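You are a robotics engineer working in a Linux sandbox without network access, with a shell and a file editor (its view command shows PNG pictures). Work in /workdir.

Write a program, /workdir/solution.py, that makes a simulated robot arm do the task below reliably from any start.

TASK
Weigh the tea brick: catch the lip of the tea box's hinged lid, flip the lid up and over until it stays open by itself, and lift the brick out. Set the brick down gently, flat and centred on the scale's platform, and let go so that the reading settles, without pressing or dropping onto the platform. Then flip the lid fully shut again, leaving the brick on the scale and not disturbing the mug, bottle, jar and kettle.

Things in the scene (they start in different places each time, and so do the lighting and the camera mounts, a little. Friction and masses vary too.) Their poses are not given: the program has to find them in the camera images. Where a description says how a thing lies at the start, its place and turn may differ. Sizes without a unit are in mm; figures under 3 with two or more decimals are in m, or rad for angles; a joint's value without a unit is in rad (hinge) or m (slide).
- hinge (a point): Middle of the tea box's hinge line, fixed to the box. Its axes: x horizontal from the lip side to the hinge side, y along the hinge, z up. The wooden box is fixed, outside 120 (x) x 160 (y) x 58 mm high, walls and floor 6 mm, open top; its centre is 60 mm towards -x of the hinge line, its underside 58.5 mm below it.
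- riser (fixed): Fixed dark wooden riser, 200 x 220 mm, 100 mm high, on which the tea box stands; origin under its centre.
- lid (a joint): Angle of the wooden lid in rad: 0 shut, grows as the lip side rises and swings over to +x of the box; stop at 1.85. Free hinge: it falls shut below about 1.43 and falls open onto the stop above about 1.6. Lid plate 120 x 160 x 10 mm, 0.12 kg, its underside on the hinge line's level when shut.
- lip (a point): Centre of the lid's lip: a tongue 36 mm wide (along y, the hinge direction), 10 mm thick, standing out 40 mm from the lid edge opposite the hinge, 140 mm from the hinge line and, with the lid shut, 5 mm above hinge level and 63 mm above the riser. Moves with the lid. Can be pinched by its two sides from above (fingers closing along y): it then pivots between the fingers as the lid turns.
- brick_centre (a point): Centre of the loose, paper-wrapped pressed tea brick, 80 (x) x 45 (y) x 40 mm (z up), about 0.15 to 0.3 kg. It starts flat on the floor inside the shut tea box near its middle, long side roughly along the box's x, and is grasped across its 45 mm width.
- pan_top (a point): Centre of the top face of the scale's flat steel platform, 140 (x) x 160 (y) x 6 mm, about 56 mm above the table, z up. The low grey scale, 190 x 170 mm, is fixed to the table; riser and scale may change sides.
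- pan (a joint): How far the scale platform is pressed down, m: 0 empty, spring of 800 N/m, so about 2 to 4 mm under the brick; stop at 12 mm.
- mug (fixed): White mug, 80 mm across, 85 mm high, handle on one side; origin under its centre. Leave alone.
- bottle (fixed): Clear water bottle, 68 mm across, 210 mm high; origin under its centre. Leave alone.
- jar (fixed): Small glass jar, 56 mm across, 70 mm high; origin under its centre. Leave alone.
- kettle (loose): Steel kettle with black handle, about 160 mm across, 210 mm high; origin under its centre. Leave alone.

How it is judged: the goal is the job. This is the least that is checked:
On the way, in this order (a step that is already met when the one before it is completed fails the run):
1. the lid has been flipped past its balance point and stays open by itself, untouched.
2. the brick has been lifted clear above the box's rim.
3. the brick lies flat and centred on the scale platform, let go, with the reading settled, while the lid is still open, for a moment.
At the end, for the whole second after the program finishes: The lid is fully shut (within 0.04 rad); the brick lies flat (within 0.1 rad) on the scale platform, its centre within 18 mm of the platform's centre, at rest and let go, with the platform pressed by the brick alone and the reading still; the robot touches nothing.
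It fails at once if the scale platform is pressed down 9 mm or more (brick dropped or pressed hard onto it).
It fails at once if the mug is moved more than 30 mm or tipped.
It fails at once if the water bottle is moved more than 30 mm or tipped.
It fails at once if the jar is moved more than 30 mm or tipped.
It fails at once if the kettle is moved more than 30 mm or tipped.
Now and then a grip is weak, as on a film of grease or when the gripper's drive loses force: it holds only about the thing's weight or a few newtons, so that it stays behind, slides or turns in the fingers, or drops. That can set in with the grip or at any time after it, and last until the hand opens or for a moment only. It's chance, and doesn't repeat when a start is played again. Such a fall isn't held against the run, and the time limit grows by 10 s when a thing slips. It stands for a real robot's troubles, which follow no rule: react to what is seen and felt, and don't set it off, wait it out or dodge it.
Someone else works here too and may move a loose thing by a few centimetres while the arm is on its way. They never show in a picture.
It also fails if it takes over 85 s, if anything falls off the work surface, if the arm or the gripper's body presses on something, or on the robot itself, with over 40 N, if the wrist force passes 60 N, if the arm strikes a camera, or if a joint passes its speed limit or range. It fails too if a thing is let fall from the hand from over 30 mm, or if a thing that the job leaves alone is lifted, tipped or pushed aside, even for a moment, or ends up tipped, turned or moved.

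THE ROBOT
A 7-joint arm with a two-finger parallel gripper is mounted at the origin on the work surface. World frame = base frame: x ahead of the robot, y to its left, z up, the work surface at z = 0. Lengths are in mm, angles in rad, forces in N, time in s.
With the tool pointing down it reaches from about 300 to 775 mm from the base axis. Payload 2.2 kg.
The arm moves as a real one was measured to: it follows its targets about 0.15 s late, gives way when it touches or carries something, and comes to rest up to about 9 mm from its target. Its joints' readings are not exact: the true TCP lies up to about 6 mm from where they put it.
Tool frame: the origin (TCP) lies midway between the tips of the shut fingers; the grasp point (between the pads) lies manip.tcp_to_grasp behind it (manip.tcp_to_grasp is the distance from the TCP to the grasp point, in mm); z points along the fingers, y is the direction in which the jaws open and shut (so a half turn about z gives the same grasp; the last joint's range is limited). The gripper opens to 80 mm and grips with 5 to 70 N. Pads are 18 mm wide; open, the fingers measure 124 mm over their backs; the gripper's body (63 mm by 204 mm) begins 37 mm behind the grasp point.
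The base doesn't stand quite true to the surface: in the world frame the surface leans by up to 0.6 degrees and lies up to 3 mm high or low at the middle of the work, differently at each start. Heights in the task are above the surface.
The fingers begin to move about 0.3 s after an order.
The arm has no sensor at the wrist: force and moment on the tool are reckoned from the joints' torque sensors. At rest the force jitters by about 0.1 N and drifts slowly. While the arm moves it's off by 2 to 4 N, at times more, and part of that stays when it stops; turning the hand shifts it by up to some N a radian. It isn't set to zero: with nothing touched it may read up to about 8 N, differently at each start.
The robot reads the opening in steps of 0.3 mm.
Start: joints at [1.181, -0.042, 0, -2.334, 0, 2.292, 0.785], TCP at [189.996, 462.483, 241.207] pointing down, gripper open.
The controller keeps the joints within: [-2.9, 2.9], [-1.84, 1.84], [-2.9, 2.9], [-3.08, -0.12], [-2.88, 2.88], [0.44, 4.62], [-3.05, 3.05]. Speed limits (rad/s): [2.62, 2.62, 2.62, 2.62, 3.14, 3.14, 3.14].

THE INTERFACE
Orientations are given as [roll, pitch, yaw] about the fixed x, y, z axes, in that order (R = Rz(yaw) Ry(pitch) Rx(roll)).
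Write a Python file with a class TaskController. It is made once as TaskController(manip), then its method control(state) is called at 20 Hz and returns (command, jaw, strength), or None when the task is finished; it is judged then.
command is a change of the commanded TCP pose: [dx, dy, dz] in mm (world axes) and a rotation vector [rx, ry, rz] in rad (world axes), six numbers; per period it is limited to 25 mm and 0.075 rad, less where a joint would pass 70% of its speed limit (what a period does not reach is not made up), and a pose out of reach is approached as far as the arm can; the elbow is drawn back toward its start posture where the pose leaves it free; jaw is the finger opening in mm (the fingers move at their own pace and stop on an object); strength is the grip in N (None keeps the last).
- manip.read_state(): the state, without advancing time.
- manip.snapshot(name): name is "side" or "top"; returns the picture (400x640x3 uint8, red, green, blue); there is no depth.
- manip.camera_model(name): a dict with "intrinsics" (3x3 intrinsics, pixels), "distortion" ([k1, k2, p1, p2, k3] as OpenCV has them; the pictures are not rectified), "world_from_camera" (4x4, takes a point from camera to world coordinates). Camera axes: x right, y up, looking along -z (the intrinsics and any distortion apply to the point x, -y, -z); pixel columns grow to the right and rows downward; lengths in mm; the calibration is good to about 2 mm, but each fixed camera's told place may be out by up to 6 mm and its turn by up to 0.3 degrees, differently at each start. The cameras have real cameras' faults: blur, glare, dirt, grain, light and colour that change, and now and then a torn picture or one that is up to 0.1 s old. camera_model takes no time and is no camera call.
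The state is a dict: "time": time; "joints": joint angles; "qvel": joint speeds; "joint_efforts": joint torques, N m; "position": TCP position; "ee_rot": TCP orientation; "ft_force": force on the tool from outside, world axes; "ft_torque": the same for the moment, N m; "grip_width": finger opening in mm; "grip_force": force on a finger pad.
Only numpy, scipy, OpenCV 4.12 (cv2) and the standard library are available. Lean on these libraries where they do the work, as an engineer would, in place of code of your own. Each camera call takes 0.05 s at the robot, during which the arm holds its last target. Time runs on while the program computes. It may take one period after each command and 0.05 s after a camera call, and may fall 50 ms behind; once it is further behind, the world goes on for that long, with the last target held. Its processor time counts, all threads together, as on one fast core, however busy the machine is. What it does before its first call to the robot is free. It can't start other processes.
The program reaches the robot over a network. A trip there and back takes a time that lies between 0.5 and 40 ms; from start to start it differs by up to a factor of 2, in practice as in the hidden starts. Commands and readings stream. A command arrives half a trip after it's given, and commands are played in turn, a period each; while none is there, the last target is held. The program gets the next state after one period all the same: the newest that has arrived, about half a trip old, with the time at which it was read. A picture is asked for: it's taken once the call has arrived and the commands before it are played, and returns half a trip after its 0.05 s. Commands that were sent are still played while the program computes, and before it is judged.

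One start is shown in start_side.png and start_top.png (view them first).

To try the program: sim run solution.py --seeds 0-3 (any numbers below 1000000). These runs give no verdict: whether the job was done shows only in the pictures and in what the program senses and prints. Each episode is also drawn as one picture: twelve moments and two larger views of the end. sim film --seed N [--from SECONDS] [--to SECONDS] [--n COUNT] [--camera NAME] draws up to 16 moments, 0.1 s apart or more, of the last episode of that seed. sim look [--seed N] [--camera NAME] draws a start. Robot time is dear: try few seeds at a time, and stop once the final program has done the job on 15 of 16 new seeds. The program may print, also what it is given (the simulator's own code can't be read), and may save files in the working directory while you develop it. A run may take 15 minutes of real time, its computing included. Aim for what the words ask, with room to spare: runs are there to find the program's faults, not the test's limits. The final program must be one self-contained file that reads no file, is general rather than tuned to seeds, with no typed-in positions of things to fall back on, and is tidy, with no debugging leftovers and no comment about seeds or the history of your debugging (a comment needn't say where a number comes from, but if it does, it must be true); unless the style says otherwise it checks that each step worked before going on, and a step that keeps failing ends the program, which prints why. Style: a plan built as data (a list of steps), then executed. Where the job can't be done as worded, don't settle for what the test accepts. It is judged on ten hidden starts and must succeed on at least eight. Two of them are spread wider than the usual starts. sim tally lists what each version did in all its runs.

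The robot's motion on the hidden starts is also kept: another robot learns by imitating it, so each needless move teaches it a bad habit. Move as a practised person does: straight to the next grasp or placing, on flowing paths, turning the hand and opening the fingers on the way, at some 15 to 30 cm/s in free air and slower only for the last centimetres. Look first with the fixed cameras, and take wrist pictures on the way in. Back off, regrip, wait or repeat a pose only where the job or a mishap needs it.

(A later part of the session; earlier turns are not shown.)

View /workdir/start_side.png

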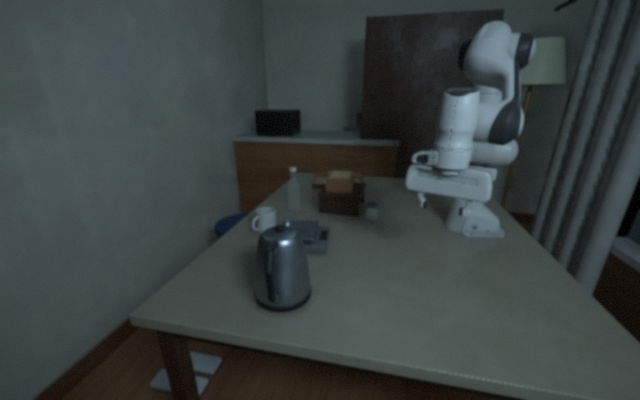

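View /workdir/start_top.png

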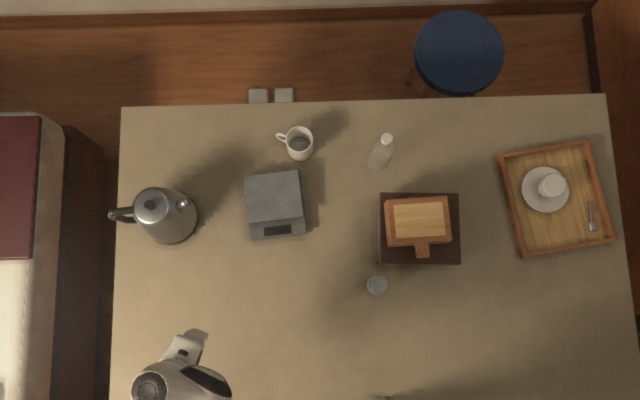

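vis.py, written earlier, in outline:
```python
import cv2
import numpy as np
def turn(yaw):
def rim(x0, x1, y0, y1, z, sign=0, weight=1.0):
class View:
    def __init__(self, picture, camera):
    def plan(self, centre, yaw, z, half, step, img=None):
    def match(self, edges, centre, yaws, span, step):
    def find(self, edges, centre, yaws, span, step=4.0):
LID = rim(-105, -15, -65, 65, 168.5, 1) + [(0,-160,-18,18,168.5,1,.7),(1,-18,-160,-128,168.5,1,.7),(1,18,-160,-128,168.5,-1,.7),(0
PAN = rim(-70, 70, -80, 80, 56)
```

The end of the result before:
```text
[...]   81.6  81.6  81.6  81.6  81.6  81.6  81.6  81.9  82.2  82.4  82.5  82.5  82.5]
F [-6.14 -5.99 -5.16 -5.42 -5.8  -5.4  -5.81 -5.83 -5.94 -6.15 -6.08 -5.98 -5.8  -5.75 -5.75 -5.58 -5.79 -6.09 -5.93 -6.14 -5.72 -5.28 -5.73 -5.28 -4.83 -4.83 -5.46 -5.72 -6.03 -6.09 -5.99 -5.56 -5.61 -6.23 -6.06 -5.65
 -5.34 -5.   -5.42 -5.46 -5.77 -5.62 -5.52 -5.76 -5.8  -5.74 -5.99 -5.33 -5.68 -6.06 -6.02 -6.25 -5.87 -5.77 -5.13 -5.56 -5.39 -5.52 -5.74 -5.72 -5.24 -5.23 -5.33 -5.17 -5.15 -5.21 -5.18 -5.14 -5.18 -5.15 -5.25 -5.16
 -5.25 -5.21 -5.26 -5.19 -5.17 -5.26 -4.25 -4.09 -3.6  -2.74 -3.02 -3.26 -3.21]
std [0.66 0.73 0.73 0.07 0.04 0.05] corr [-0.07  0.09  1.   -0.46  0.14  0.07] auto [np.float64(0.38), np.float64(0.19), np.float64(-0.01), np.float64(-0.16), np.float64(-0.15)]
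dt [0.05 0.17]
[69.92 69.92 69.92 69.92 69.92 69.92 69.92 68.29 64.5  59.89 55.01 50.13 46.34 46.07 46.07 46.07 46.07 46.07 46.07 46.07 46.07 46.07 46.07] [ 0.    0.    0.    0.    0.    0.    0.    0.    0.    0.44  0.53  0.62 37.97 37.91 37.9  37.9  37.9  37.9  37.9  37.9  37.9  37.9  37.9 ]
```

```bash
cd /workdir; cat > t3.py <<'E'
from vis import *
import pickle
o=[]
for k in range(3):
    d=pickle.load(open(f'd/e{k}.pkl','rb')); r=[]
    for n,c,yaw,z in [(n,d['b'][1]-60*turn(d['b'][2])[:2,0],d['b'][2],146) for n in ('a2','a3','open')]+[('end',d['s'][1],d['s'][2],93)]:
        v=View(d['pics'][n][0],d['cam']); r.append(v.plan(c,yaw,z,(240,240),.4,v.rgb))
        if n=='a2' and k==0:
            np.set_printoptions(linewidth=200,suppress=True,precision=2)
            p=v.plan(c,yaw,z,(25,25),2); print(p[:,22:28].mean(1).T); print(p[10:16].mean(0).T)
    o.append(np.hstack(r))
cv2.imwrite('d/o.png',np.clip(np.vstack(o)*1.3,0,255).astype(np.uint8)[...,::-1])
E
python3 t3.py
```

View /workdir/d/o.png

```text
[[3.91 3.93 4.27 4.72 4.99 5.13 5.18 5.18 5.18 5.18 5.19 5.2  5.2  5.2  5.2  5.19 5.18 5.14 5.07 4.92 4.83 4.78 4.77 4.77 4.77 4.78 4.81 4.9  5.   5.07 5.1  5.09 5.08 5.06 5.05 5.03 5.02 5.01 5.
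  4.99 4.97 4.93 4.84 4.7  4.58 4.52 4.51 4.5  4.49 4.47 4.47]
 [0.65 0.51 0.24 0.12 0.06 0.05 0.05 0.05 0.06 0.06 0.06 0.05 0.06 0.06 0.06 0.07 0.09 0.13 0.2  0.32 0.42 0.49 0.52 0.52 0.5  0.46 0.4  0.3  0.2  0.13 0.09 0.08 0.08 0.08 0.09 0.08 0.09 0.09 0.09
  0.1  0.1  0.12 0.15 0.2  0.25 0.29 0.31 0.31 0.3  0.3  0.31]
 [0.98 0.81 0.46 0.28 0.21 0.19 0.18 0.19 0.19 0.19 0.19 0.19 0.19 0.19 0.19 0.2  0.22 0.27 0.36 0.54 0.7  0.82 0.87 0.87 0.85 0.78 0.67 0.51 0.37 0.27 0.22 0.21 0.2  0.21 0.21 0.21 0.21 0.21 0.2
  0.2  0.2  0.21 0.23 0.28 0.32 0.35 0.36 0.36 0.36 0.36 0.36]]
[[3.93 3.94 3.94 3.95 3.95 3.94 3.92 3.91 3.9  3.87 3.85 3.83 3.82 3.83 3.97 4.25 4.6  4.9  5.07 5.16 5.18 5.19 5.19 5.19 5.19 5.2  5.2  5.2  5.2  5.19 5.18 5.18 5.18 5.18 5.18 5.18 5.19 5.19 5.1
  4.75 4.29 3.86 3.76 3.73 3.75 3.8  3.84 3.87 3.89 3.91 3.91]
 [0.87 0.85 0.84 0.84 0.83 0.83 0.82 0.81 0.8  0.8  0.79 0.79 0.77 0.74 0.61 0.43 0.24 0.13 0.09 0.07 0.06 0.06 0.06 0.06 0.06 0.06 0.06 0.06 0.06 0.06 0.06 0.06 0.06 0.06 0.06 0.06 0.06 0.06 0.08
  0.17 0.36 0.63 0.77 0.83 0.83 0.82 0.81 0.81 0.8  0.79 0.79]
 [1.27 1.26 1.26 1.25 1.24 1.25 1.24 1.23 1.2  1.19 1.18 1.16 1.13 1.06 0.85 0.6  0.37 0.25 0.21 0.19 0.19 0.19 0.19 0.19 0.19 0.19 0.19 0.19 0.19 0.19 0.19 0.19 0.19 0.2  0.2  0.2  0.2  0.2  0.21
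  0.33 0.56 0.9  1.07 1.17 1.2  1.19 1.16 1.15 1.14 1.13 1.13]]
```

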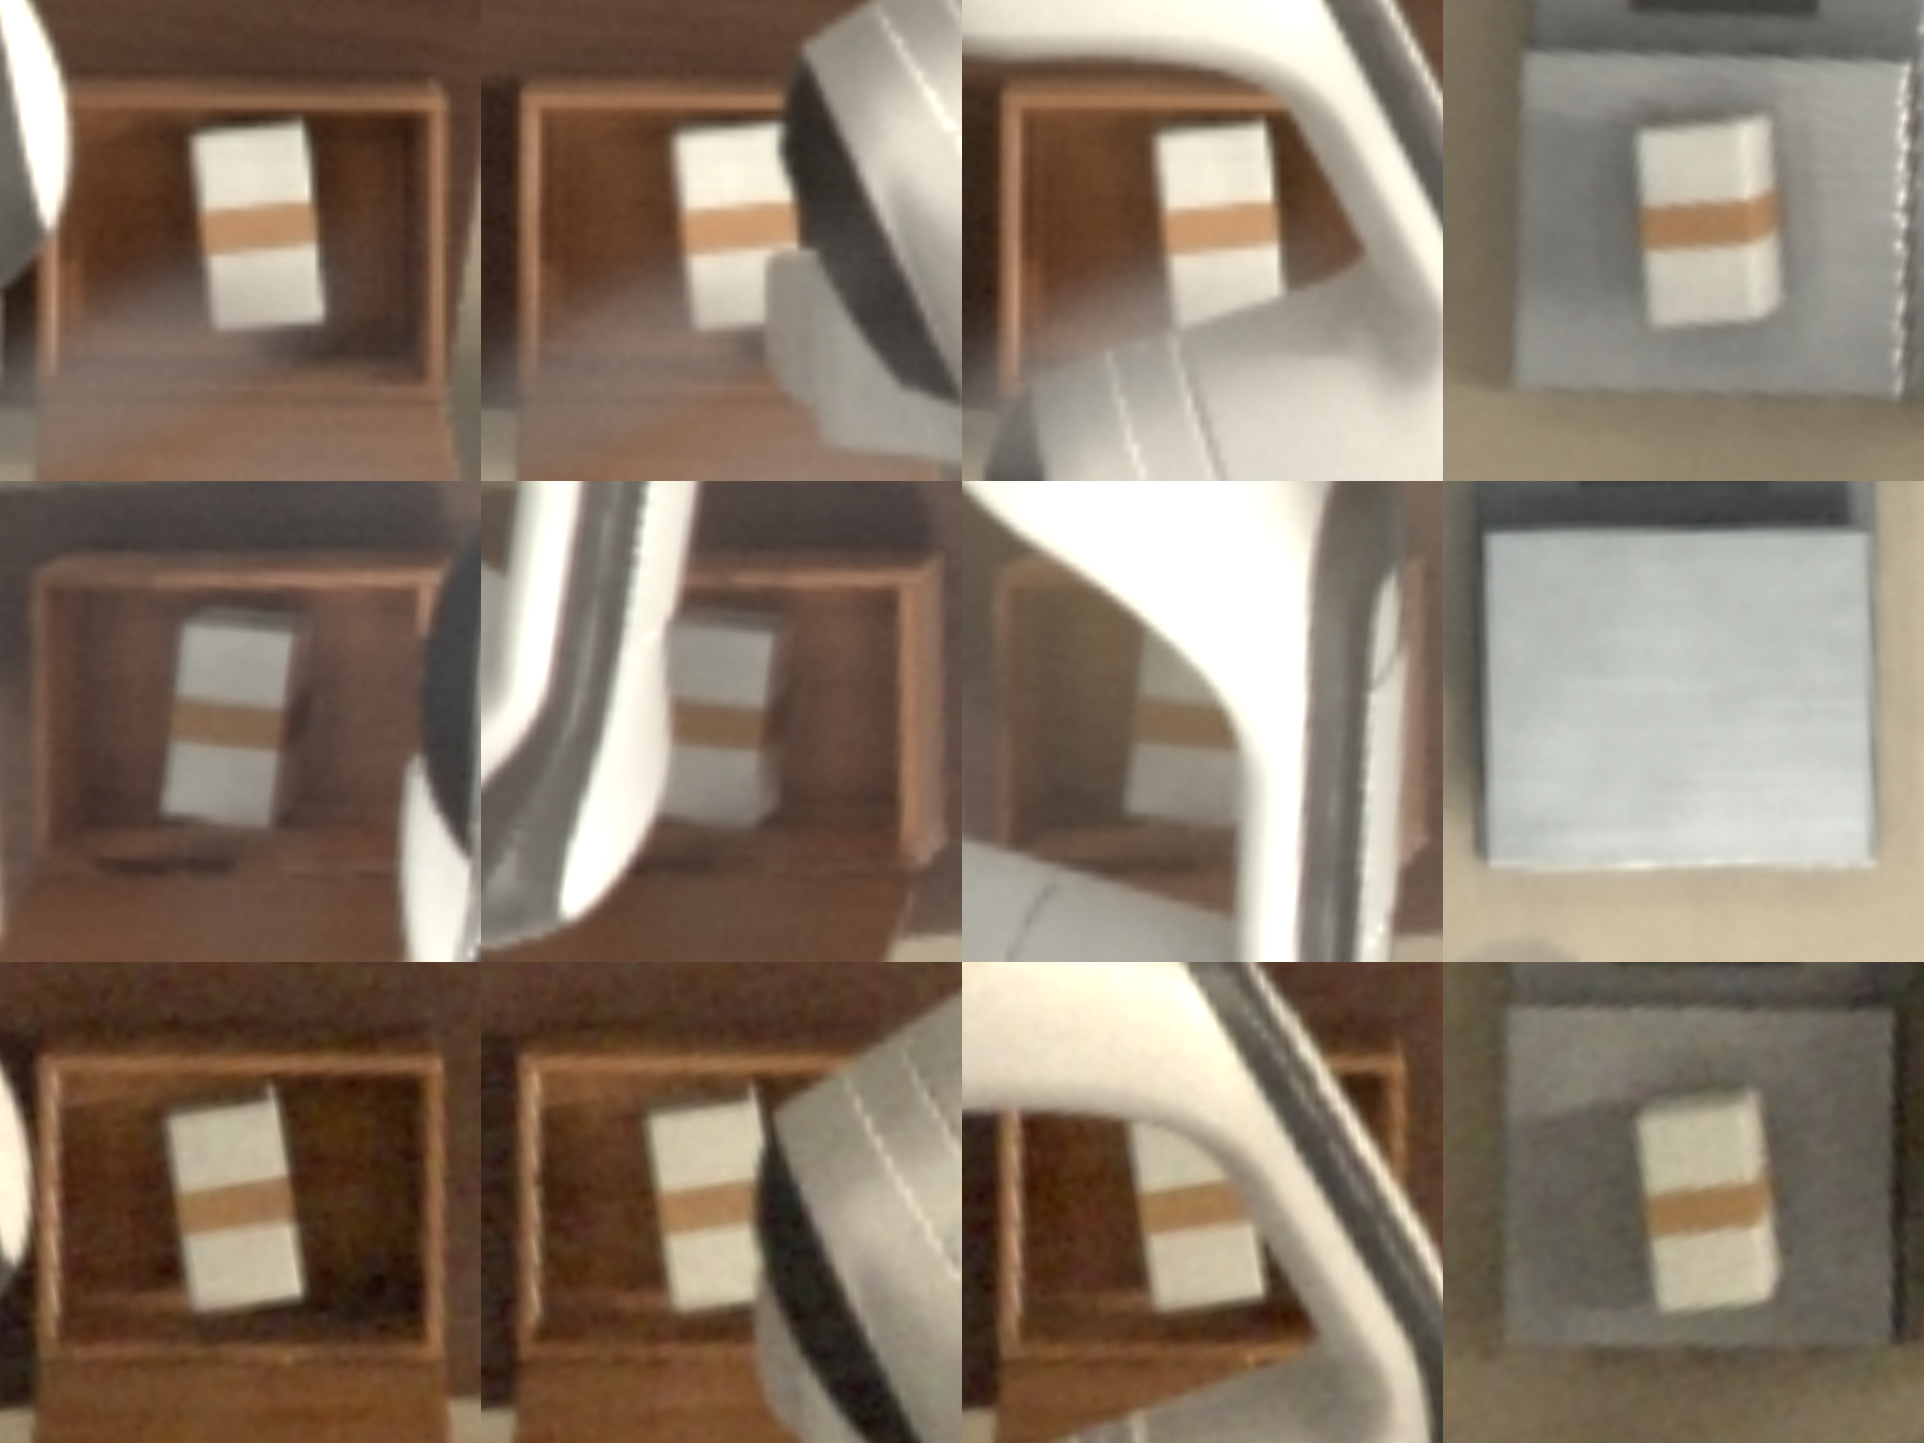

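```bash
cd /workdir; cat > solution.py <<'E'
"""Weigh the tea brick: open the box, set the brick on the scale, shut the box.

The top camera finds things by matching models of their straight edges. Pinching the lip and
leaning the lid on its stop show how far camera and arm disagree; that shift corrects later moves.

A hand pose is [x, y, z, yaw, lean] of the grasp point, lean tipping the fingers forward.
Lengths are in mm, angles in rad, forces in N, times in s.
"""
from collections import Counter, deque, namedtuple

import cv2
import numpy as np
from scipy.spatial.transform import Rotation

cv2.setNumThreads(1)

# ---------------------------------------------------------------- the plan

SHUT, OPEN = 0.0, 1.85
MAX_FAILURES = 4

# A step calls the controller's method `action`; if it fails, the plan goes on at `on_failure`.
Step = namedtuple("Step", "name action args on_failure")
PLAN = [
    Step("find box and scale", "survey", (), "find box and scale"),
    Step("reach shut lip", "reach_lip", (SHUT,), "reach shut lip"),
    Step("pinch shut lip", "pinch_lip", (SHUT,), "reach shut lip"),
    Step("flip lid open", "swing_lid", (SHUT, OPEN), "see lid open"),
    Step("see lid open", "see_lid_open", (), "reach shut lip"),
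    Step("find brick", "find_brick", (), "find brick"),
    Step("grasp brick", "grasp_brick", (), "find brick"),
    Step("carry brick", "carry_brick", (), "find brick"),
    Step("set brick down", "set_brick_down", (), "find brick"),
    Step("reach open lip", "reach_lip", (OPEN,), "reach open lip"),
    Step("see brick centred", "see_brick_centred", (), "find brick"),
    Step("pinch open lip", "pinch_lip", (OPEN,), "reach open lip"),
    Step("flip lid shut", "swing_lid", (OPEN, SHUT), "see lid shut"),
    Step("see lid shut", "see_lid_shut", (), "reach open lip"),
]


class Setback(Exception):
    """A step did not work; the message says why."""


# ---------------------------------------------------------------- sizes and settings

DT = 0.05
RISER_Z, FLOOR_Z, HINGE_Z, LID_Z, PAN_Z = 100.0, 106.0, 158.5, 168.5, 56.0
BOX_MIDDLE, BOX_INNER_Y = -60.0, 74.0    # in the hinge's frame
LIP_WIDTH, LIP_RADIUS, LIP_RISE = 36.0, 145.0, 5.0
BRICK_WIDTH, BRICK_HEIGHT = 45.0, 40.0
GRASP_HEIGHT = 27.0                      # of the grasp point above the brick's underside
CARRY_Z = 235.0                          # the carried brick clears the box's rim
OVER_LID_Z = 345.0                       # the fingers clear the open lid
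LID_KEEP_OUT = (-50.0, 200.0)            # the hand clears the open lid before this x or beyond this |y|
FINGER_THICKNESS = 18.0
JAW_WIDE = 80.0
LIP_GRIP, BRICK_GRIP = 15.0, 45.0
CENTRED = 13.0

FREE_SPEED, SWING_SPEED, ACCELERATION = 280.0, 190.0, 650.0
BUMP_FORCE, STOP_FORCE, PAN_FORCE = 8.0, 6.0, 2.0

WORK_MIDDLE, WORK_SPAN = (560.0, 0.0), (300.0, 480.0)    # the area that is searched
UP = np.array([0, 0, 1.0, 0, 0])


class Frame(namedtuple("Frame", "xy yaw")):
    """A place and turn on the table."""

    @property
    def axes(self):
        c, s = np.cos(self.yaw), np.sin(self.yaw)
        return np.array([[c, -s], [s, c]])

    def world(self, x, y):
        return self.xy + self.axes @ (x, y)

    def local(self, point):
        return (point[:2] - self.xy) @ self.axes

    def pose(self, x, y, z):
        return np.r_[self.world(x, y), z, self.yaw, 0.0]

    def shifted(self, shift):
        return Frame(self.xy + shift, self.yaw)


# ---------------------------------------------------------------- vision

# A level edge that crosses `axis` (0: x, 1: y) at `at` and runs from `lo` to `hi`. `change` is how
# (brightness, redness, yellowness) change along that axis, or None if any contrast will do.
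Edge = namedtuple("Edge", "axis at lo hi z change weight")
BRIGHTER, MORE_ORANGE = np.array([1.0, 0, 0]), np.array([0, 0.5, 0.5])


def rectangle(x0, x1, y0, y1, z, inside=None, weight=1.0):
    outside = None if inside is None else -inside
    return [Edge(0, x0, y0, y1, z, inside, weight), Edge(0, x1, y0, y1, z, outside, weight),
            Edge(1, y0, x0, x1, z, inside, weight), Edge(1, y1, x0, x1, z, outside, weight)]


def brick_edges(underside):
    """The two white ends of the brick's top and the orange band between them."""
    z, y = underside + BRICK_HEIGHT, BRICK_WIDTH / 2
    edges = []
    for s in (-1, 1):
        edges += [Edge(0, 10 * s, -y, y, z, -s * MORE_ORANGE, 2.0),
                  Edge(0, 40 * s, -y, y, z, -s * BRIGHTER, 1.0),
                  Edge(1, y * s, -40, -10, z, -s * BRIGHTER, 0.7),
                  Edge(1, y * s, 10, 40, z, -s * BRIGHTER, 0.7)]
    return edges


# The shut lid about its hinge: pale inlay, lip, rear edge. The scale about its platform, with the display.
LID_EDGES = rectangle(-105, -15, -65, 65, LID_Z, BRIGHTER) + [
    Edge(0, -160, -18, 18, LID_Z, BRIGHTER, 0.7), Edge(1, -18, -160, -128, LID_Z, BRIGHTER, 0.7),
    Edge(1, 18, -160, -128, LID_Z, -BRIGHTER, 0.7), Edge(0, 0, -80, 80, LID_Z, -BRIGHTER, 0.7)]
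SCALE_EDGES = rectangle(-70, 70, -80, 80, PAN_Z) + rectangle(-112, -86, -40, 40, 30, -BRIGHTER, 0.6)
SEEN = 0.45    # least score of a real match


class View:
    """A picture in which things of known shape and height are looked for."""

    def __init__(self, picture, camera):
        intrinsics, mount = camera["intrinsics"], camera["world_from_camera"]
        rgb = cv2.undistort(picture.astype(np.float32), intrinsics, np.asarray(camera["distortion"]))
        log = cv2.log(cv2.GaussianBlur(rgb, (0, 0), 0.6) + 15.0)
        self.colours = cv2.transform(log, np.array([[0.33, 0.34, 0.33], [2, -2, 0], [1, 1, -2]]))
        self.projection = intrinsics @ np.diag([1, -1, -1]) @ np.linalg.inv(mount)[:3]
        self.eye = mount[:3, 3]

    def gradients(self, frame, z, half, step):
        """Colour gradients along x (rows) and y (columns) on a level grid about `frame`."""
        (xx, yx), (xy, yy) = frame.axes * step
        x0, y0 = frame.world(*(-half * step))
        grid = np.array([[yx, xx, x0], [yy, xy, y0], [0, 0, z], [0, 0, 1]])
        level = cv2.warpPerspective(self.colours, self.projection @ grid, tuple(2 * half[::-1] + 1),
                                    flags=cv2.INTER_LINEAR | cv2.WARP_INVERSE_MAP,
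                                    borderMode=cv2.BORDER_REPLICATE)
        return [cv2.Sobel(level, -1, axis, 1 - axis, ksize=1, scale=0.5 / step) for axis in (0, 1)]

    def match(self, edges, frame, span, step):
        """Score (at most 1) and frame of the best fit of `edges` within `span` of `frame`."""
        reach = (np.array(span) / step).astype(int)
        half = reach + int(max(max(abs(e.at), abs(e.lo), abs(e.hi)) for e in edges) / step) + 3
        gradients = {z: self.gradients(frame, z, half, step) for z in {e.z for e in edges}}
        eye = frame.local(self.eye)
        scores, weights = [], []
        for e in edges:
            length = int(0.9 * (e.hi - e.lo) / step) | 1
            g = cv2.blur(gradients[e.z][e.axis], (1, length) if e.axis else (length, 1))
            if e.change is None:
                g = cv2.sqrt(cv2.transform(g * g, np.ones((1, 3))))
            else:
                g = cv2.transform(g, e.change[None])
            middle = half + np.roll([e.at, (e.lo + e.hi) / 2], e.axis) / step
            g = cv2.getRectSubPix(g, tuple(2 * reach[::-1] + 1), tuple(middle[::-1]))
            scores.append(g / (np.abs(g) + 0.02))
            # Towards the camera, a side face shows next to the edge and blurs it.
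            weights.append(e.weight * (0.5 if e.at * eye[e.axis] > 0 else 1.0))
        _, score, _, cell = cv2.minMaxLoc(np.average(scores, axis=0, weights=np.float32(weights)))
        return score, Frame(frame.world(*((cell[::-1] - reach) * step)), frame.yaw)

    def find(self, edges, about, span, turn, step=4.0, turn_step=0.07):
        """Search coarsely within `span` and `turn` of the frame `about`, then finely."""
        def best(frame, span, turn, step, turn_step):
            turns = np.linspace(-turn, turn, 2 * round(turn / turn_step) + 1)
            return max((self.match(edges, Frame(frame.xy, frame.yaw + t), span, step) for t in turns),
                       key=lambda fit: fit[0])

        _, frame = best(about, span, turn, step, turn_step)
        return best(frame, (6, 6), 0.8 * turn_step, 1.0, turn_step / 7)


# ---------------------------------------------------------------- motion

def rounded(points, straight_out=0.0, straight_in=0.0):
    """A dense path by way of `points` with rounded corners and straight ends of the given lengths."""
    legs = np.diff(points, axis=0)
    lengths = np.linalg.norm(legs[:, :3], axis=1) + 1e-6
    cuts = np.full(len(legs), 0.5)
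    cuts[[0, -1]] = np.clip(1 - np.array([straight_out, straight_in]) / lengths[[0, -1]], 0, 1)
    cuts = np.minimum(cuts, 130.0 / lengths)
    t = np.linspace(0, 1, 25)[:, None]
    corners = [points[i] - (1 - t) ** 2 * cuts[i - 1] * legs[i - 1] + t ** 2 * cuts[i] * legs[i]
               for i in range(1, len(legs))]
    return np.vstack([points[0], *corners, points[-1]])


def timed(path, speed, slow=()):
    """One pose per period along `path`; `slow` lists (distance from the end, speed from there on)."""
    def resample(at, knots, values):
        return np.column_stack([np.interp(at, knots, column) for column in values.T])

    metric = np.array([1, 1, 1, 230, 230])
    knots = np.r_[0, np.cumsum(np.linalg.norm(np.diff(path, axis=0) * metric, axis=1) + 1e-6)]
    s, ds = np.linspace(0, knots[-1], int(knots[-1] / 2) + 5, retstep=True)
    path = resample(s, knots, path)
    bend = np.linalg.norm(np.gradient(np.gradient(path[:, :3], ds, axis=0), ds, axis=0), axis=1)
    v2 = np.minimum(speed ** 2, 1.5 * ACCELERATION / (bend + 1e-9))
    for distance, limit in slow:
        v2 = np.where(s[-1] - s <= distance, np.minimum(v2, limit ** 2), v2)
    v2[[0, -1]] = 0
    gain = 2 * ACCELERATION * s
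    v2 = np.minimum.accumulate(v2 - gain) + gain
    v2 = np.minimum.accumulate((v2 + gain)[::-1])[::-1] - gain
    v = np.sqrt(np.maximum(v2, 1e-9))
    times = np.r_[0, np.cumsum(2 * ds / (v[:-1] + v[1:]))]
    return resample(np.arange(DT, times[-1] + DT, DT), times, path)


class Arm:
    """Follows hand poses. Its moves are generators that yield one command per period."""

    def __init__(self, manip):
        self.tip = np.array([0, 0, manip.tcp_to_grasp])
        self.forces = deque(maxlen=25)
        self.sense(manip.read_state())
        self.target = self.sent = self.pose
        self.recent = deque([self.target] * 5, maxlen=5)
        self.trim = np.zeros(5)     # makes up for the arm's coming to rest short of its target
        self.slack = np.zeros(5)    # strain from a contact, which is let out smoothly
        self.jaw, self.strength = JAW_WIDE, LIP_GRIP

    def sense(self, state):
        _, pitch, yaw = state["ee_rot"]
        grasp_point = state["position"] - Rotation.from_euler("xyz", state["ee_rot"]).apply(self.tip)
        self.pose = np.r_[grasp_point, yaw, -pitch]
        self.width = state["grip_width"]
        self.forces.append(state["ft_force"])

    def force(self, count):
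        return np.mean(list(self.forces)[-count:], axis=0)

    def earlier_force(self):
        return np.median(list(self.forces)[:-5] or self.forces, axis=0)

    def tcp(self, pose):
        turn = Rotation.from_euler("xyz", [np.pi, -pose[4], pose[3]])
        return pose[:3] + turn.apply(self.tip), turn

    def command(self, target, free=True):
        """The command for one period. In free air, the tracking error on slow axes is trimmed away."""
        if free:
            speed = np.abs(self.recent[-1] - self.recent[0])[:3] / (4 * DT)
            gain = 0.15 / (1 + (speed / 40) ** 2 + (np.linalg.norm(speed) / 150) ** 2)
            error = (self.recent[0] + self.slack - self.pose)[:3]
            self.trim[:3] = np.clip(self.trim[:3] + gain * error, -15, 15)
        self.slack *= 0.6
        self.target = target
        self.recent.append(target)
        wanted = target + self.trim + self.slack
        (p0, r0), (p1, r1) = self.tcp(self.sent), self.tcp(wanted)
        self.sent = wanted
        return np.r_[p1 - p0, (r1 * r0.inv()).as_rotvec()], self.jaw, self.strength

    def give_way(self, at_once=False):
        """Take the place where the hand is as the target."""
        here = np.r_[self.pose[:3], self.target[3:]]
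        self.slack = np.zeros(5) if at_once else self.slack + self.target - here
        self.target = here
        self.recent.extend([here] * 5)

    def follow(self, poses, until, free=True):
        """Follow `poses`; returns True, having stopped, as soon as `until()` holds."""
        for pose in poses:
            if until():
                return True
            yield self.command(pose, free)
        return False

    def hold(self, seconds, until=lambda: False, free=False):
        return (yield from self.follow([self.target] * round(seconds / DT), until, free))

    def bumped(self):
        return np.linalg.norm(self.force(1) - self.earlier_force()) > BUMP_FORCE

    def glide(self, points, straight_out=0.0, straight_in=0.0, slow=(), settle=0.0, until=lambda: False):
        """Move through free air by way of `points`; on a bump, back off and fail."""
        poses = timed(rounded(np.array([self.target, *points]), straight_out, straight_in), FREE_SPEED, slow)
        poses = [*poses] + [poses[-1]] * round(settle / DT)
        start = self.pose
        stopped = yield from self.follow(
            poses, lambda: until() or (np.linalg.norm((self.pose - start)[:3]) > 5 and self.bumped()))
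        if stopped and not until():
            push = self.force(1) - self.earlier_force()
            self.give_way(at_once=True)
            back = self.target + 12 * np.r_[push / np.linalg.norm(push), 0, 0]
            yield from self.follow(timed(np.array([self.target, back]), 100), lambda: False, free=False)
            raise Setback("the hand bumped into something")
        return stopped

    def grip(self, strength, expected):
        """Close the fingers; returns True if they stop at about the `expected` width."""
        self.jaw, self.strength = 0.0, strength
        start, widths = self.width, deque(maxlen=3)

        def stopped():
            widths.append(self.width)
            return self.width < start - 3 and len(widths) == 3 and np.ptp(widths) < 0.7

        yield from self.hold(0.35, free=True)
        yield from self.hold(2.0, stopped)
        self.give_way()
        return abs(self.width - expected) < 7

    def release(self, jaw):
        clear = min(self.width + 8, jaw - 2)
        self.jaw = jaw
        if not (yield from self.hold(2.0, lambda: self.width > clear)):
            raise Setback("the fingers do not open")


# ---------------------------------------------------------------- the task

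class TaskController:
    def __init__(self, manip):
        self.manip = manip
        self.camera = manip.camera_model("top")
        self.arm = Arm(manip)
        self.seen_box = self.seen_scale = None    # frames as the camera has them
        self.shift = np.zeros(2)                  # from the camera's positions to the arm's
        self.brick = self.brick_underside = None
        self.brick_offset = 0.0                   # of the brick's centre along the hand's x
        self.lid_felt = None                      # the end stop at which the lid was last felt
        self.failures = Counter()
        self.commands = self.execute(PLAN)

    def control(self, state):
        self.arm.sense(state)
        return next(self.commands, None)

    def execute(self, plan):
        names, index = [step.name for step in plan], 0
        while index < len(plan):
            step = plan[index]
            try:
                yield from getattr(self, step.action)(*step.args) or ()
                index += 1
            except Setback as why:
                self.failures[step.name] += 1
                print(f"{step.name}: {why}")
                if self.failures[step.name] >= MAX_FAILURES:
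                    print(f"Giving up: '{step.name}' failed {MAX_FAILURES} times.")
                    return
                index = names.index(step.on_failure)
        print("Done: the brick is on the scale and the lid is shut.")

    # ---- places and ways

    @property
    def box(self):
        return self.seen_box.shifted(self.shift)

    @property
    def scale(self):
        return self.seen_scale.shifted(self.shift)

    def lip(self, angle, further=0.0):
        """The hand on the lip at a lid angle; far from the base it leans to spare the elbow."""
        c, s = np.cos(angle), np.sin(angle)
        pose = self.box.pose(LIP_RISE * s - LIP_RADIUS * c + further, 0, HINGE_Z + LIP_RADIUS * s + LIP_RISE * c)
        pose[4] = np.clip((np.hypot(*pose[:2]) - 690) / 250, 0, 0.4)
        return pose

    def before_lip(self):
        return self.box.pose(-20, 0, self.lip(OPEN)[2] + 12)

    def round_lid(self, pose):
        """The corner, if one is needed, on the way between the box and `pose` beside it."""
        x, y = self.box.local(pose)
        if x < LID_KEEP_OUT[0] or abs(y) < 100:
            return []
        return [self.box.pose(LID_KEEP_OUT[0], np.clip(y, -LID_KEEP_OUT[1], LID_KEEP_OUT[1]), CARRY_Z)]

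    def way_out(self):
        """The first points of a move, which free the hand from where it is."""
        here = self.arm.target
        x, y = self.box.local(here)
        if here[2] > CARRY_Z + 20:
            return [self.before_lip()] if x > 0 and abs(y) < 50 else []
        return [np.r_[here[:2], max(min(here[2] + 100, CARRY_Z), here[2] + 10), here[3:]], *self.round_lid(here)]

    def go_to_viewpoint(self, distance):
        """Swing the arm out to the side, so that the top camera sees box and scale."""
        side = np.sign(self.box.xy[1] - self.scale.xy[1])
        viewpoint = self.box.pose(BOX_MIDDLE - 10, side * distance, 280)
        if np.linalg.norm((viewpoint - self.arm.target)[:3]) > 20:
            yield from self.arm.glide([*self.way_out(), viewpoint], straight_out=25, settle=0.15)

    # ---- looking

    def view(self, pictures=1):
        return View(np.median([self.manip.snapshot("top") for _ in range(pictures)], axis=0), self.camera)

    def lid_looks_shut(self):
        return self.view().match(LID_EDGES, self.seen_box, (4, 4), 2.0)[0] > SEEN

    def look_for_brick(self, about, span, turn, underside):
        """The brick's frame, as the camera has it, once two pictures agree on it; else None."""
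        edges, last, blanks = brick_edges(underside), None, 0
        for _ in range(5):
            view = self.view()
            if last:
                score, frame = view.match(edges, last, (8, 8), 1.0)
                if score > SEEN and np.linalg.norm(frame.xy - last.xy) < 3:
                    return last
            score, frame = view.find(edges, about, span, turn, step=3.0, turn_step=0.14)
            last = frame if score > SEEN else None
            blanks += last is None
            if blanks == 2:
                break
        return None

    def note_brick(self, seen, underside):
        """Remember the brick, with that one of its two grasps which is nearer the box's turn."""
        turn = (seen.yaw - self.box.yaw + np.pi / 2) % np.pi - np.pi / 2
        self.brick, self.brick_underside = Frame(seen.xy + self.shift, self.box.yaw + turn), underside

    # ---- the steps

    def survey(self):
        view, about = self.view(3), Frame(np.array(WORK_MIDDLE), 0.0)
        box_score, self.seen_box = view.find(LID_EDGES, about, WORK_SPAN, 0.7)
        scale_score, self.seen_scale = view.find(SCALE_EDGES, about, WORK_SPAN, 0.7)
        if min(box_score, scale_score) < SEEN:
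            raise Setback(f"the {'box' if box_score < SEEN else 'scale'} is not to be seen")

    def reach_lip(self, angle):
        arm, end = self.arm, "shut" if angle == SHUT else "open"
        # After a miss try further ahead, after a bump further back, then the other way.
        misses, bumps = self.failures[f"pinch {end} lip"], self.failures[f"reach {end} lip"]
        lip = self.lip(angle, further=(0, 10, -10, 18)[misses] - (0, 10, 18, -10)[bumps])
        if arm.width < 70:
            yield from arm.release(JAW_WIDE)
        arm.jaw = JAW_WIDE
        if angle == SHUT:
            near = np.linalg.norm((lip - arm.target)[:2]) < 40
            out = [] if near or arm.target[2] > CARRY_Z else self.way_out()
            yield from arm.glide([*out, lip + 70 * UP, lip], straight_in=25, slow=[(22, 60)])
        else:
            out = self.way_out() if arm.target[2] < CARRY_Z else []
            yield from arm.glide([*out, self.before_lip(), lip], straight_out=30, straight_in=25, slow=[(20, 90)])

    def pinch_lip(self, angle):
        if not (yield from self.arm.grip(LIP_GRIP, LIP_WIDTH)):
            raise Setback("the fingers did not catch the lip")
        self.shift += self.box.axes[:, 1] * self.box.local(self.arm.pose)[1]

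    def swing_lid(self, start, end):
        """Lead the lip round the hinge until the lid is felt to rest at `end`, and let go."""
        arm, way = self.arm, np.sign(end - start)
        self.lid_felt = None
        arc = np.array([self.lip(a) for a in np.linspace(start, end + 0.16 * way, 80)])
        arc += np.linspace(1, 0, len(arc))[:, None] ** 2 * (arm.target - arc[0])
        onward = (arc[-1] - arc[-8])[:3] / np.linalg.norm((arc[-1] - arc[-8])[:3])

        def slipped():
            return arm.width < LIP_WIDTH - 7

        def at_end():
            near = np.linalg.norm((self.lip(end) - arm.pose)[:3]) < 25
            return near and (arm.earlier_force() - arm.force(2)) @ onward > STOP_FORCE

        poses = timed(arc, SWING_SPEED, slow=[(42, 45)])
        yield from arm.follow([*poses] + [poses[-1]] * 5, lambda: slipped() or at_end(), free=False)
        lost, felt = slipped(), at_end()
        arm.give_way()
        if felt and not lost:
            self.lid_felt = end
            if end == OPEN:
                error = self.box.local(arm.pose) - self.box.local(self.lip(OPEN))
                self.shift += self.box.axes @ (error * (1, 0.5))
        yield from arm.release(JAW_WIDE if lost else 70.0)
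        if self.lid_felt is None:
            raise Setback("the lip slipped from the fingers" if lost else "the lid's stop was not felt")

    def see_lid_open(self):
        self.arm.jaw = JAW_WIDE
        yield from self.go_to_viewpoint(140)
        if self.lid_looks_shut():
            raise Setback("the lid fell shut")

    def find_brick(self):
        if self.arm.width < 60:
            yield from self.arm.release(JAW_WIDE)
        yield from self.go_to_viewpoint(140 + 60 * min(self.failures["find brick"], 2))
        box_middle = Frame(self.seen_box.world(BOX_MIDDLE, 0), self.seen_box.yaw)
        between = Frame((box_middle.xy + self.seen_scale.xy) / 2, 0.0)
        places = [(box_middle, (24, 54), 0.56, FLOOR_Z)]
        if self.brick:
            places += [(self.seen_scale, (66, 75), np.pi / 2, PAN_Z - 3), (between, (250, 350), np.pi / 2, 0.0)]
        for about, span, turn, underside in places:
            seen = self.look_for_brick(about, span, turn, underside)
            if seen:
                return self.note_brick(seen, underside)
        raise Setback("the brick is not to be seen")

    def grasp_brick(self):
        arm, brick = self.arm, self.brick
        grasp = brick.pose(0, 0, self.brick_underside + GRASP_HEIGHT)
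        arm.jaw = JAW_WIDE
        if self.brick_underside == FLOOR_Z:
            # Each finger goes down the middle of its gap; the hand's body keeps clear of the lid.
            y = self.box.local(brick.xy)[1]
            gaps = BOX_INNER_Y - BRICK_WIDTH / 2 + np.array([y, -y])
            room = np.clip((gaps - FINGER_THICKNESS) / 2, 2, (JAW_WIDE - BRICK_WIDTH) / 2)
            arm.jaw = BRICK_WIDTH + room.sum()
            grasp[:2] = brick.world(0, (room[1] - room[0]) / 2)
            grasp[3] = np.clip(brick.yaw, self.box.yaw - 0.3, self.box.yaw + 0.3)
        above = grasp + 100 * UP
        yield from arm.glide([*self.round_lid(grasp), above, grasp], straight_in=52, slow=[(28, 55)])
        if not (yield from arm.grip(BRICK_GRIP, BRICK_WIDTH)):
            raise Setback("the fingers did not close on the brick")
        self.brick_offset = -brick.local(arm.pose)[0]

    def brick_lost(self):
        return self.arm.width < BRICK_WIDTH - 10

    def carry_brick(self):
        arm = self.arm
        place = self.scale.pose(-self.brick_offset, 0, PAN_Z + GRASP_HEIGHT)
        if self.brick_underside == FLOOR_Z:
            points = [*self.way_out(), *self.round_lid(place), place + 135 * UP]
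        else:
            points = [np.r_[arm.target[:2], place[2] + 50, arm.target[3:]], place + 50 * UP]
        if (yield from arm.glide([*points, place + 22 * UP], straight_out=55, straight_in=15,
                                 slow=[(6, 50)], until=self.brick_lost)):
            arm.give_way(at_once=True)
            raise Setback("the brick slipped from the fingers")

    def set_brick_down(self):
        """Lower the brick until the platform takes about its weight, and let go."""
        arm = self.arm
        lowest = np.r_[arm.target[:2], PAN_Z + GRASP_HEIGHT - 16, arm.target[3:]]
        while True:
            def touched():
                return (arm.force(3) - arm.earlier_force())[2] > PAN_FORCE

            poses = timed(np.array([arm.target, lowest]), 24, slow=[(24, 13)])
            stopped = yield from arm.follow(poses, lambda: touched() or self.brick_lost())
            hanging = arm.earlier_force()[2]
            arm.give_way(at_once=True)
            yield from arm.hold(0.2)
            if self.brick_lost():
                raise Setback("the brick slipped from the fingers")
            if not stopped or arm.force(2)[2] - hanging > PAN_FORCE / 2:
                break
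        yield from arm.release(JAW_WIDE)

    def see_brick_centred(self):
        seen = self.look_for_brick(self.seen_scale, (45, 45), 0.28, PAN_Z - 3)
        if seen is None:
            return
        off = np.linalg.norm(seen.xy - self.seen_scale.xy)
        if off > CENTRED:
            raise Setback(f"the brick lies {off:.0f} mm from the platform's centre")

    def see_lid_shut(self):
        if self.lid_felt == SHUT:
            yield from self.arm.glide([self.arm.target + 60 * UP], settle=0.2)
            return
        yield from self.go_to_viewpoint(200)
        if not self.lid_looks_shut():
            raise Setback("the lid is still open")
E
cat > devtail.py <<'E'

import pickle,os,time as _t
_Base=TaskController; _find=View.find; _match=View.match
def _f(self,edges,*a,**k):
    r=_find(self,edges,*a,**k); print('   find z%.0f score %.2f'%(edges[0].z,r[0]),r[1].xy.round(1),round(r[1].yaw,3)); return r
View.find=_f
class TaskController(_Base):
    def __init__(s,m):
        s.log=[];s.pics=[];s.tag='';s.t=0
        snap=m.snapshot
        class M:
            tcp_to_grasp=m.tcp_to_grasp; read_state=m.read_state; camera_model=m.camera_model
            def snapshot(_,n):
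                p=snap(n); s.pics.append((s.tag,s.t,p)); return p
        super().__init__(M())
        for a in {p.action for p in PLAN}:
            def w(*args,a=a,f=getattr(s,a)):
                s.tag=a; s.marks.append('%s %.1f'%(a,s.t)); return f(*args)
            setattr(s,a,w)
        s.marks=[]
    def control(s,st):
        s.t=st['time']; r=super().control(st); a=s.arm
        s.log.append(dict(st,tag=s.tag,pose=a.pose,cmd=a.target,sent=a.sent,jaw=a.jaw))
        if r is None:
            print(' | '.join(s.marks)); print('shift',s.shift.round(1),'offset',round(s.brick_offset,1))
            L=s.log; i=[k for k,l in enumerate(L) if l['tag']=='set_brick_down']
            if i:
                k=[k for k in i if L[k]['jaw']==0][-1]; F=np.array([l['ft_force'][2] for l in L])
                print('release z %.1f rise %.1f weight %.1f'%(L[k+4]['pose'][2],F[k:k+5].mean()-np.median(F[i[0]:max(i[0]+3,k-12)]),np.median(F[i[-1]:i[-1]+15])-np.median(F[i[0]:max(i[0]+3,k-12)])))
            name='r%d_%d'%(s.seen_box.xy[0]//10,s.seen_scale.xy[0]//10); print(name)
            pickle.dump(dict(log=L,pics=s.pics,b=(0,s.seen_box.xy,s.seen_box.yaw),s=(0,s.seen_scale.xy,s.seen_scale.yaw),cam=s.camera),open(f'/workdir/d/{name}.pkl','wb'))
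        return r
E
cat > t4.py <<'E'
from solution import *
import pickle,time
for k in range(16):
    d=pickle.load(open(f'd/g{k}.pkl','rb')); v=View(np.median(d['top'],0),d['top_cam']); A=Frame(np.array(WORK_MIDDLE),0.)
    t=time.time(); b=v.find(LID_EDGES,A,WORK_SPAN,.7); s=v.find(SCALE_EDGES,A,WORK_SPAN,.7); t=time.time()-t
    fb=v.find(brick_edges(0),A,(250,350),np.pi/2,3,.14)
    print(k,round(t,2),*['%.2f %s %.2f |'%(r[0],r[1].xy.round(),r[1].yaw) for r in (b,s,fb)], round(v.find(LID_EDGES,s[1],(150,80),.7)[0],2), round(v.find(SCALE_EDGES,b[1],(150,80),.7)[0],2))
for k in range(3):
    d=pickle.load(open(f'd/e{k}.pkl','rb')); B=Frame(d['b'][1],d['b'][2]); M=Frame(B.world(-60,0),B.yaw); S=Frame(d['s'][1],d['s'][2])
    for n in ('a0','a1','a2','a3','open','end','lip'):
        t=time.time(); v=View(d['pics'][n][0],d['cam']); r=v.find(brick_edges(106),M,(24,54),.56,3,.14); t=time.time()-t;  q=v.find(brick_edges(53),S,(45,45),.28,3,.14)
        print(k,n,'%.3f'%t,'%.2f'%r[0],M.local(r[1].xy).round(1),round(r[1].yaw-M.yaw,2),'| %.2f'%q[0],S.local(q[1].xy).round(1),'lid %.2f'%v.match(LID_EDGES,B,(4,4),2.)[0])
E
python3 t4.py
```

```text
0 0.82 0.72 [585. 208.] -0.01 | 0.73 [ 596. -201.] 0.16 | 0.36 [569. 147.] 0.02 | 0.28 0.48
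1 0.78 0.75 [ 659. -153.] 0.06 | 0.72 [633. 237.] -0.05 | 0.35 [ 648. -107.] -1.57 | 0.34 0.54
2 0.71 0.76 [ 622. -277.] -0.02 | 0.73 [574. 213.] -0.19 | 0.35 [ 524. -315.] 0.04 | 0.31 0.52
3 0.77 0.77 [612. 135.] -0.16 | 0.72 [ 521. -286.] -0.18 | 0.35 [613. 221.] 1.45 | 0.28 0.54
4 0.77 0.78 [682. 159.] -0.15 | 0.75 [ 594. -105.] -0.26 | 0.37 [593. 171.] -0.37 | 0.31 0.52
5 0.77 0.76 [ 653. -200.] -0.09 | 0.72 [506.  96.] -0.27 | 0.38 [368.  69.] -0.16 | 0.3 0.55
6 0.75 0.77 [683. 118.] -0.23 | 0.77 [658. -96.] -0.09 | 0.48 [655.  44.] 1.25 | 0.35 0.59
7 0.6 0.76 [ 501. -246.] -0.19 | 0.74 [563. 308.] 0.21 | 0.35 [451. 224.] 0.17 | 0.31 0.55
8 0.76 0.73 [484. 324.] -0.05 | 0.77 [ 575. -147.] -0.06 | 0.43 [464. 238.] 1.30 | 0.33 0.55
9 0.76 0.76 [ 548. -200.] -0.12 | 0.72 [648.  87.] 0.26 | 0.38 [537.  -0.] 0.20 | 0.34 0.58
10 0.74 0.76 [668. 262.] -0.08 | 0.74 [ 516. -299.] 0.22 | 0.33 [688. 209.] -0.03 | 0.3 0.49
11 0.77 0.76 [ 691. -191.] -0.26 | 0.76 [595. 234.] -0.24 | 0.37 [ 643. -129.] -1.29 | 0.39 0.58
12 0.77 0.69 [565. 282.] -0.08 | 0.65 [ 492. -285.] -0.20 | 0.29 [528. 250.] -0.04 | 0.24 0.52
13 0.73 0.74 [ 578. -130.] -0.25 | 0.75 [488. 242.] -0.30 | 0.31 [ 542. -227.] 1.29 | 0.31 0.51
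14 0.71 0.77 [579. 214.] -0.11 | 0.72 [ 540. -103.] -0.08 | 0.38 [478. 234.] -0.07 | 0.34 0.53
15 0.71 0.77 [ 680. -109.] 0.17 | 0.73 [493. 114.] 0.14 | 0.39 [376.  36.] 0.18 | 0.32 0.57
0 a0 0.033 0.30 [ -9.4 -38.1] 0.31 | 0.22 [ 19. -45.] lid 0.12
0 a1 0.032 0.45 [-7.6 32.3] 0.14 | 0.22 [ 19. -45.] lid 0.06
0 a2 0.032 0.80 [-5.1  7.4] 0.1 | 0.23 [ 19. -45.] lid 0.07
0 a3 0.032 0.72 [-6.   7.3] 0.18 | 0.21 [ 19. -45.] lid -0.01
0 open 0.034 0.72 [-7.1  7.1] 0.08 | 0.24 [ 20. -45.] lid -0.13
0 end 0.034 0.35 [14.  61.4] 0.05 | 0.71 [-6.9  7.9] lid 0.30
0 lip 0.033 0.39 [-16. -42.] 0.0 | 0.22 [ 19. -45.] lid 0.37
1 a0 0.034 0.25 [-24.  25.] 0.0 | 0.24 [18.4 51.9] lid 0.03
1 a1 0.035 0.23 [-7.3 -7.2] -0.21 | 0.24 [18.4 51.9] lid 0.13
1 a2 0.035 0.75 [ 0.2 -5.2] -0.1 | 0.23 [18.4 51.9] lid -0.07
1 a3 0.034 0.52 [ -2.1 -22.2] -0.19 | 0.25 [19.4 51.3] lid 0.14
1 open 0.034 0.50 [ 0.3 -5.1] -0.14 | 0.24 [19.4 51.3] lid -0.09
1 end 0.033 0.21 [ 30.6 -28.1] 0.58 | 0.24 [19.3 52.3] lid 0.05
1 lip 0.033 0.37 [ 10. -47.] -0.04 | 0.24 [18.4 51.3] lid 0.46
2 a0 0.035 0.44 [-16.1 -59.8] 0.03 | 0.24 [ 17.4 -49.9] lid 0.06
2 a1 0.032 0.36 [-4.8  8.8] -0.16 | 0.25 [-36.1 -48. ] lid 0.28
2 a2 0.033 0.81 [ 1.3 -1.9] 0.12 | 0.29 [-11.3 -36.6] lid 0.11
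2 a3 0.033 0.79 [ 1.6 -4.9] 0.08 | 0.27 [-37.1 -48. ] lid 0.13
2 open 0.032 0.63 [0.8 5.9] -0.12 | 0.29 [ 19.4 -49.3] lid 0.28
2 end 0.032 0.24 [16.3 57.3] -0.67 | 0.74 [1.7 9.3] lid 0.16
2 lip 0.032 0.39 [ 26.2 -44. ] 0.03 | 0.24 [-40. -49.] lid 0.47
```

```bash
cd /workdir; python3 - <<'E'
s=open('solution.py').read()
def R(a,b):
    global s
    assert s.count(a)==1,(a,s.count(a)); s=s.replace(a,b)
R('''SEEN = 0.45    # least score of a real match''','''SEEN, CLEARLY_SEEN = 0.5, 0.62    # least scores of a match''')
R('''    def match(self, edges, frame, span, step):
        """Score (at most 1) and frame of the best fit of `edges` within `span` of `frame`."""''','''    def match(self, edges, frame, span, step, taken=None):
        """Score (at most 1) and frame of the best fit within `span` of `frame`, away from the point `taken`."""''')
R('''        _, score, _, cell = cv2.minMaxLoc(np.average(scores, axis=0, weights=np.float32(weights)))
''','''        scores = np.average(scores, axis=0, weights=np.float32(weights))
        if taken is not None:
            cell = (reach + frame.local(taken) / step).astype(int)
            cv2.circle(scores, tuple(cell[::-1]), int(TAKEN_RADIUS / step), -1, cv2.FILLED)
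        _, score, _, cell = cv2.minMaxLoc(scores)
''')
R('''turn, step=4.0, turn_step=0.07):''','''turn, step=4.0, turn_step=0.07, taken=None):''')
R('''span, step) for t in turns),''','''span, step, taken) for t in turns),''')
R('''SEEN, CLEARLY_SEEN =''','''TAKEN_RADIUS = 150.0               # the scale's centre cannot be this near the box's
SEEN, CLEARLY_SEEN =''')
R('''view.find(SCALE_EDGES, about, WORK_SPAN, 0.7)''','''view.find(SCALE_EDGES, about, WORK_SPAN, 0.7,
                                                 taken=self.seen_box.world(BOX_MIDDLE, 0))''')
R('''turn, underside):
        """The brick's frame''','''turn, underside, least=CLEARLY_SEEN):
        """The brick's frame''')
R("if score > SEEN and np","if score > least and np")
R("frame if score > SEEN else","frame if score > least else")
R('''        yield from self.go_to_viewpoint(140 + 60 * min(self.failures["find brick"], 2))''','''        failures = self.failures["find brick"]
        yield from self.go_to_viewpoint(200 if failures else 140)''')
R("self.look_for_brick(about, span, turn, underside)","self.look_for_brick(about, span, turn, underside, CLEARLY_SEEN if failures < 2 else SEEN)")
open('solution.py','w').write(s)
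E
python3 - <<'E'
from solution import *
import solution,pickle
for k in range(16):
    d=pickle.load(open(f'd/g{k}.pkl','rb')); v=View(np.median(d['top'],0),d['top_cam']); A=Frame(np.array(WORK_MIDDLE),0.)
    b=v.find(LID_EDGES,A,WORK_SPAN,.7); s=v.find(SCALE_EDGES,A,WORK_SPAN,.7,taken=b[1].world(-60,0))
    print(round(b[0],2),round(v.find(LID_EDGES,A,WORK_SPAN,.7,taken=b[1].xy)[0],2),round(s[0],2),round(v.find(SCALE_EDGES,A,WORK_SPAN,.7,taken=s[1].xy)[0],2),round(v.find(SCALE_EDGES,Frame(np.array([600,-480.]),0),(200,60),.7,taken=s[1].xy)[0],2))
E
cat > dev.sh <<'E'
cat solution.py devtail.py > dev.py; sim run dev.py --seeds $1
E
sh dev.sh 0-3
```

```text
0.72 0.34 0.73 0.49 0.45
0.75 0.41 0.72 0.54 0.46
0.76 0.35 0.73 0.52 0.42
0.77 0.38 0.72 0.53 0.43
0.78 0.36 0.75 0.53 0.45
0.76 0.45 0.72 0.55 0.43
0.77 0.39 0.77 0.58 0.43
0.76 0.36 0.74 0.55 0.43
0.73 0.32 0.77 0.55 0.43
0.76 0.39 0.72 0.58 0.44
0.76 0.36 0.74 0.48 0.44
0.76 0.5 0.76 0.58 0.46
0.69 0.32 0.65 0.53 0.39
0.74 0.42 0.75 0.51 0.46
0.77 0.45 0.72 0.52 0.49
0.77 0.42 0.73 0.58 0.45
seed 0: stopped at 0.00 s: the program stopped with an error, or used up its computing time (0.0 s)
  peaks (forces smoothed over 0.04 s; joint_speed as a share of its limit): {'wrist_N': 0.0, 'joint_speed': 0.0}
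  printed:
    Traceback (most recent call last):
      File "/workdir/dev.py", line 590, in __init__
        super().__init__(M())
        ~~~~~~~~~~~~~~~~^^^^^
      File "/workdir/dev.py", line 327, in __init__
        self.camera = manip.camera_model("top")
                      ~~~~~~~~~~~~~~~~~~^^^^^^^
    TypeError: make.<locals>.<lambda>() takes 1 positional argument but 2 were given
seed 1: stopped at 0.00 s: the program stopped with an error, or used up its computing time (0.0 s)
  peaks (forces smoothed over 0.04 s; joint_speed as a share of its limit): {'wrist_N': 0.0, 'joint_speed': 0.0}
  printed:
    Traceback (most recent call last):
      File "/workdir/dev.py", line 590, in __init__
        super().__init__(M())
        ~~~~~~~~~~~~~~~~^^^^^
      File "/workdir/dev.py", line 327, in __init__
        self.camera = manip.camera_model("top")
                      ~~~~~~~~~~~~~~~~~~^^^^^^^
    TypeError: make.<locals>.<lambda>() takes 1 positional argument but 2 were given
seed 2: stopped at 0.00 s: the program stopped with an error, or used up its computing time (0.0 s)
  peaks (forces smoothed over 0.04 s; joint_speed as a share of its limit): {'wrist_N': 0.0, 'joint_speed': 0.0}
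  printed:
    Traceback (most recent call last):
      File "/workdir/dev.py", line 590, in __init__
        super().__init__(M())
        ~~~~~~~~~~~~~~~~^^^^^
      File "/workdir/dev.py", line 327, in __init__
        self.camera = manip.camera_model("top")
                      ~~~~~~~~~~~~~~~~~~^^^^^^^
    TypeError: make.<locals>.<lambda>() takes 1 positional argument but 2 were given
seed 3: stopped at 0.00 s: the program stopped with an error, or used up its computing time (0.0 s)
  peaks (forces smoothed over 0.04 s; joint_speed as a share of its limit): {'wrist_N': 0.0, 'joint_speed': 0.0}
  printed:
    Traceback (most recent call last):
      File "/workdir/dev.py", line 590, in __init__
        super().__init__(M())
        ~~~~~~~~~~~~~~~~^^^^^
      File "/workdir/dev.py", line 327, in __init__
        self.camera = manip.camera_model("top")
                      ~~~~~~~~~~~~~~~~~~^^^^^^^
    TypeError: make.<locals>.<lambda>() takes 1 positional argument but 2 were given
4 run
```

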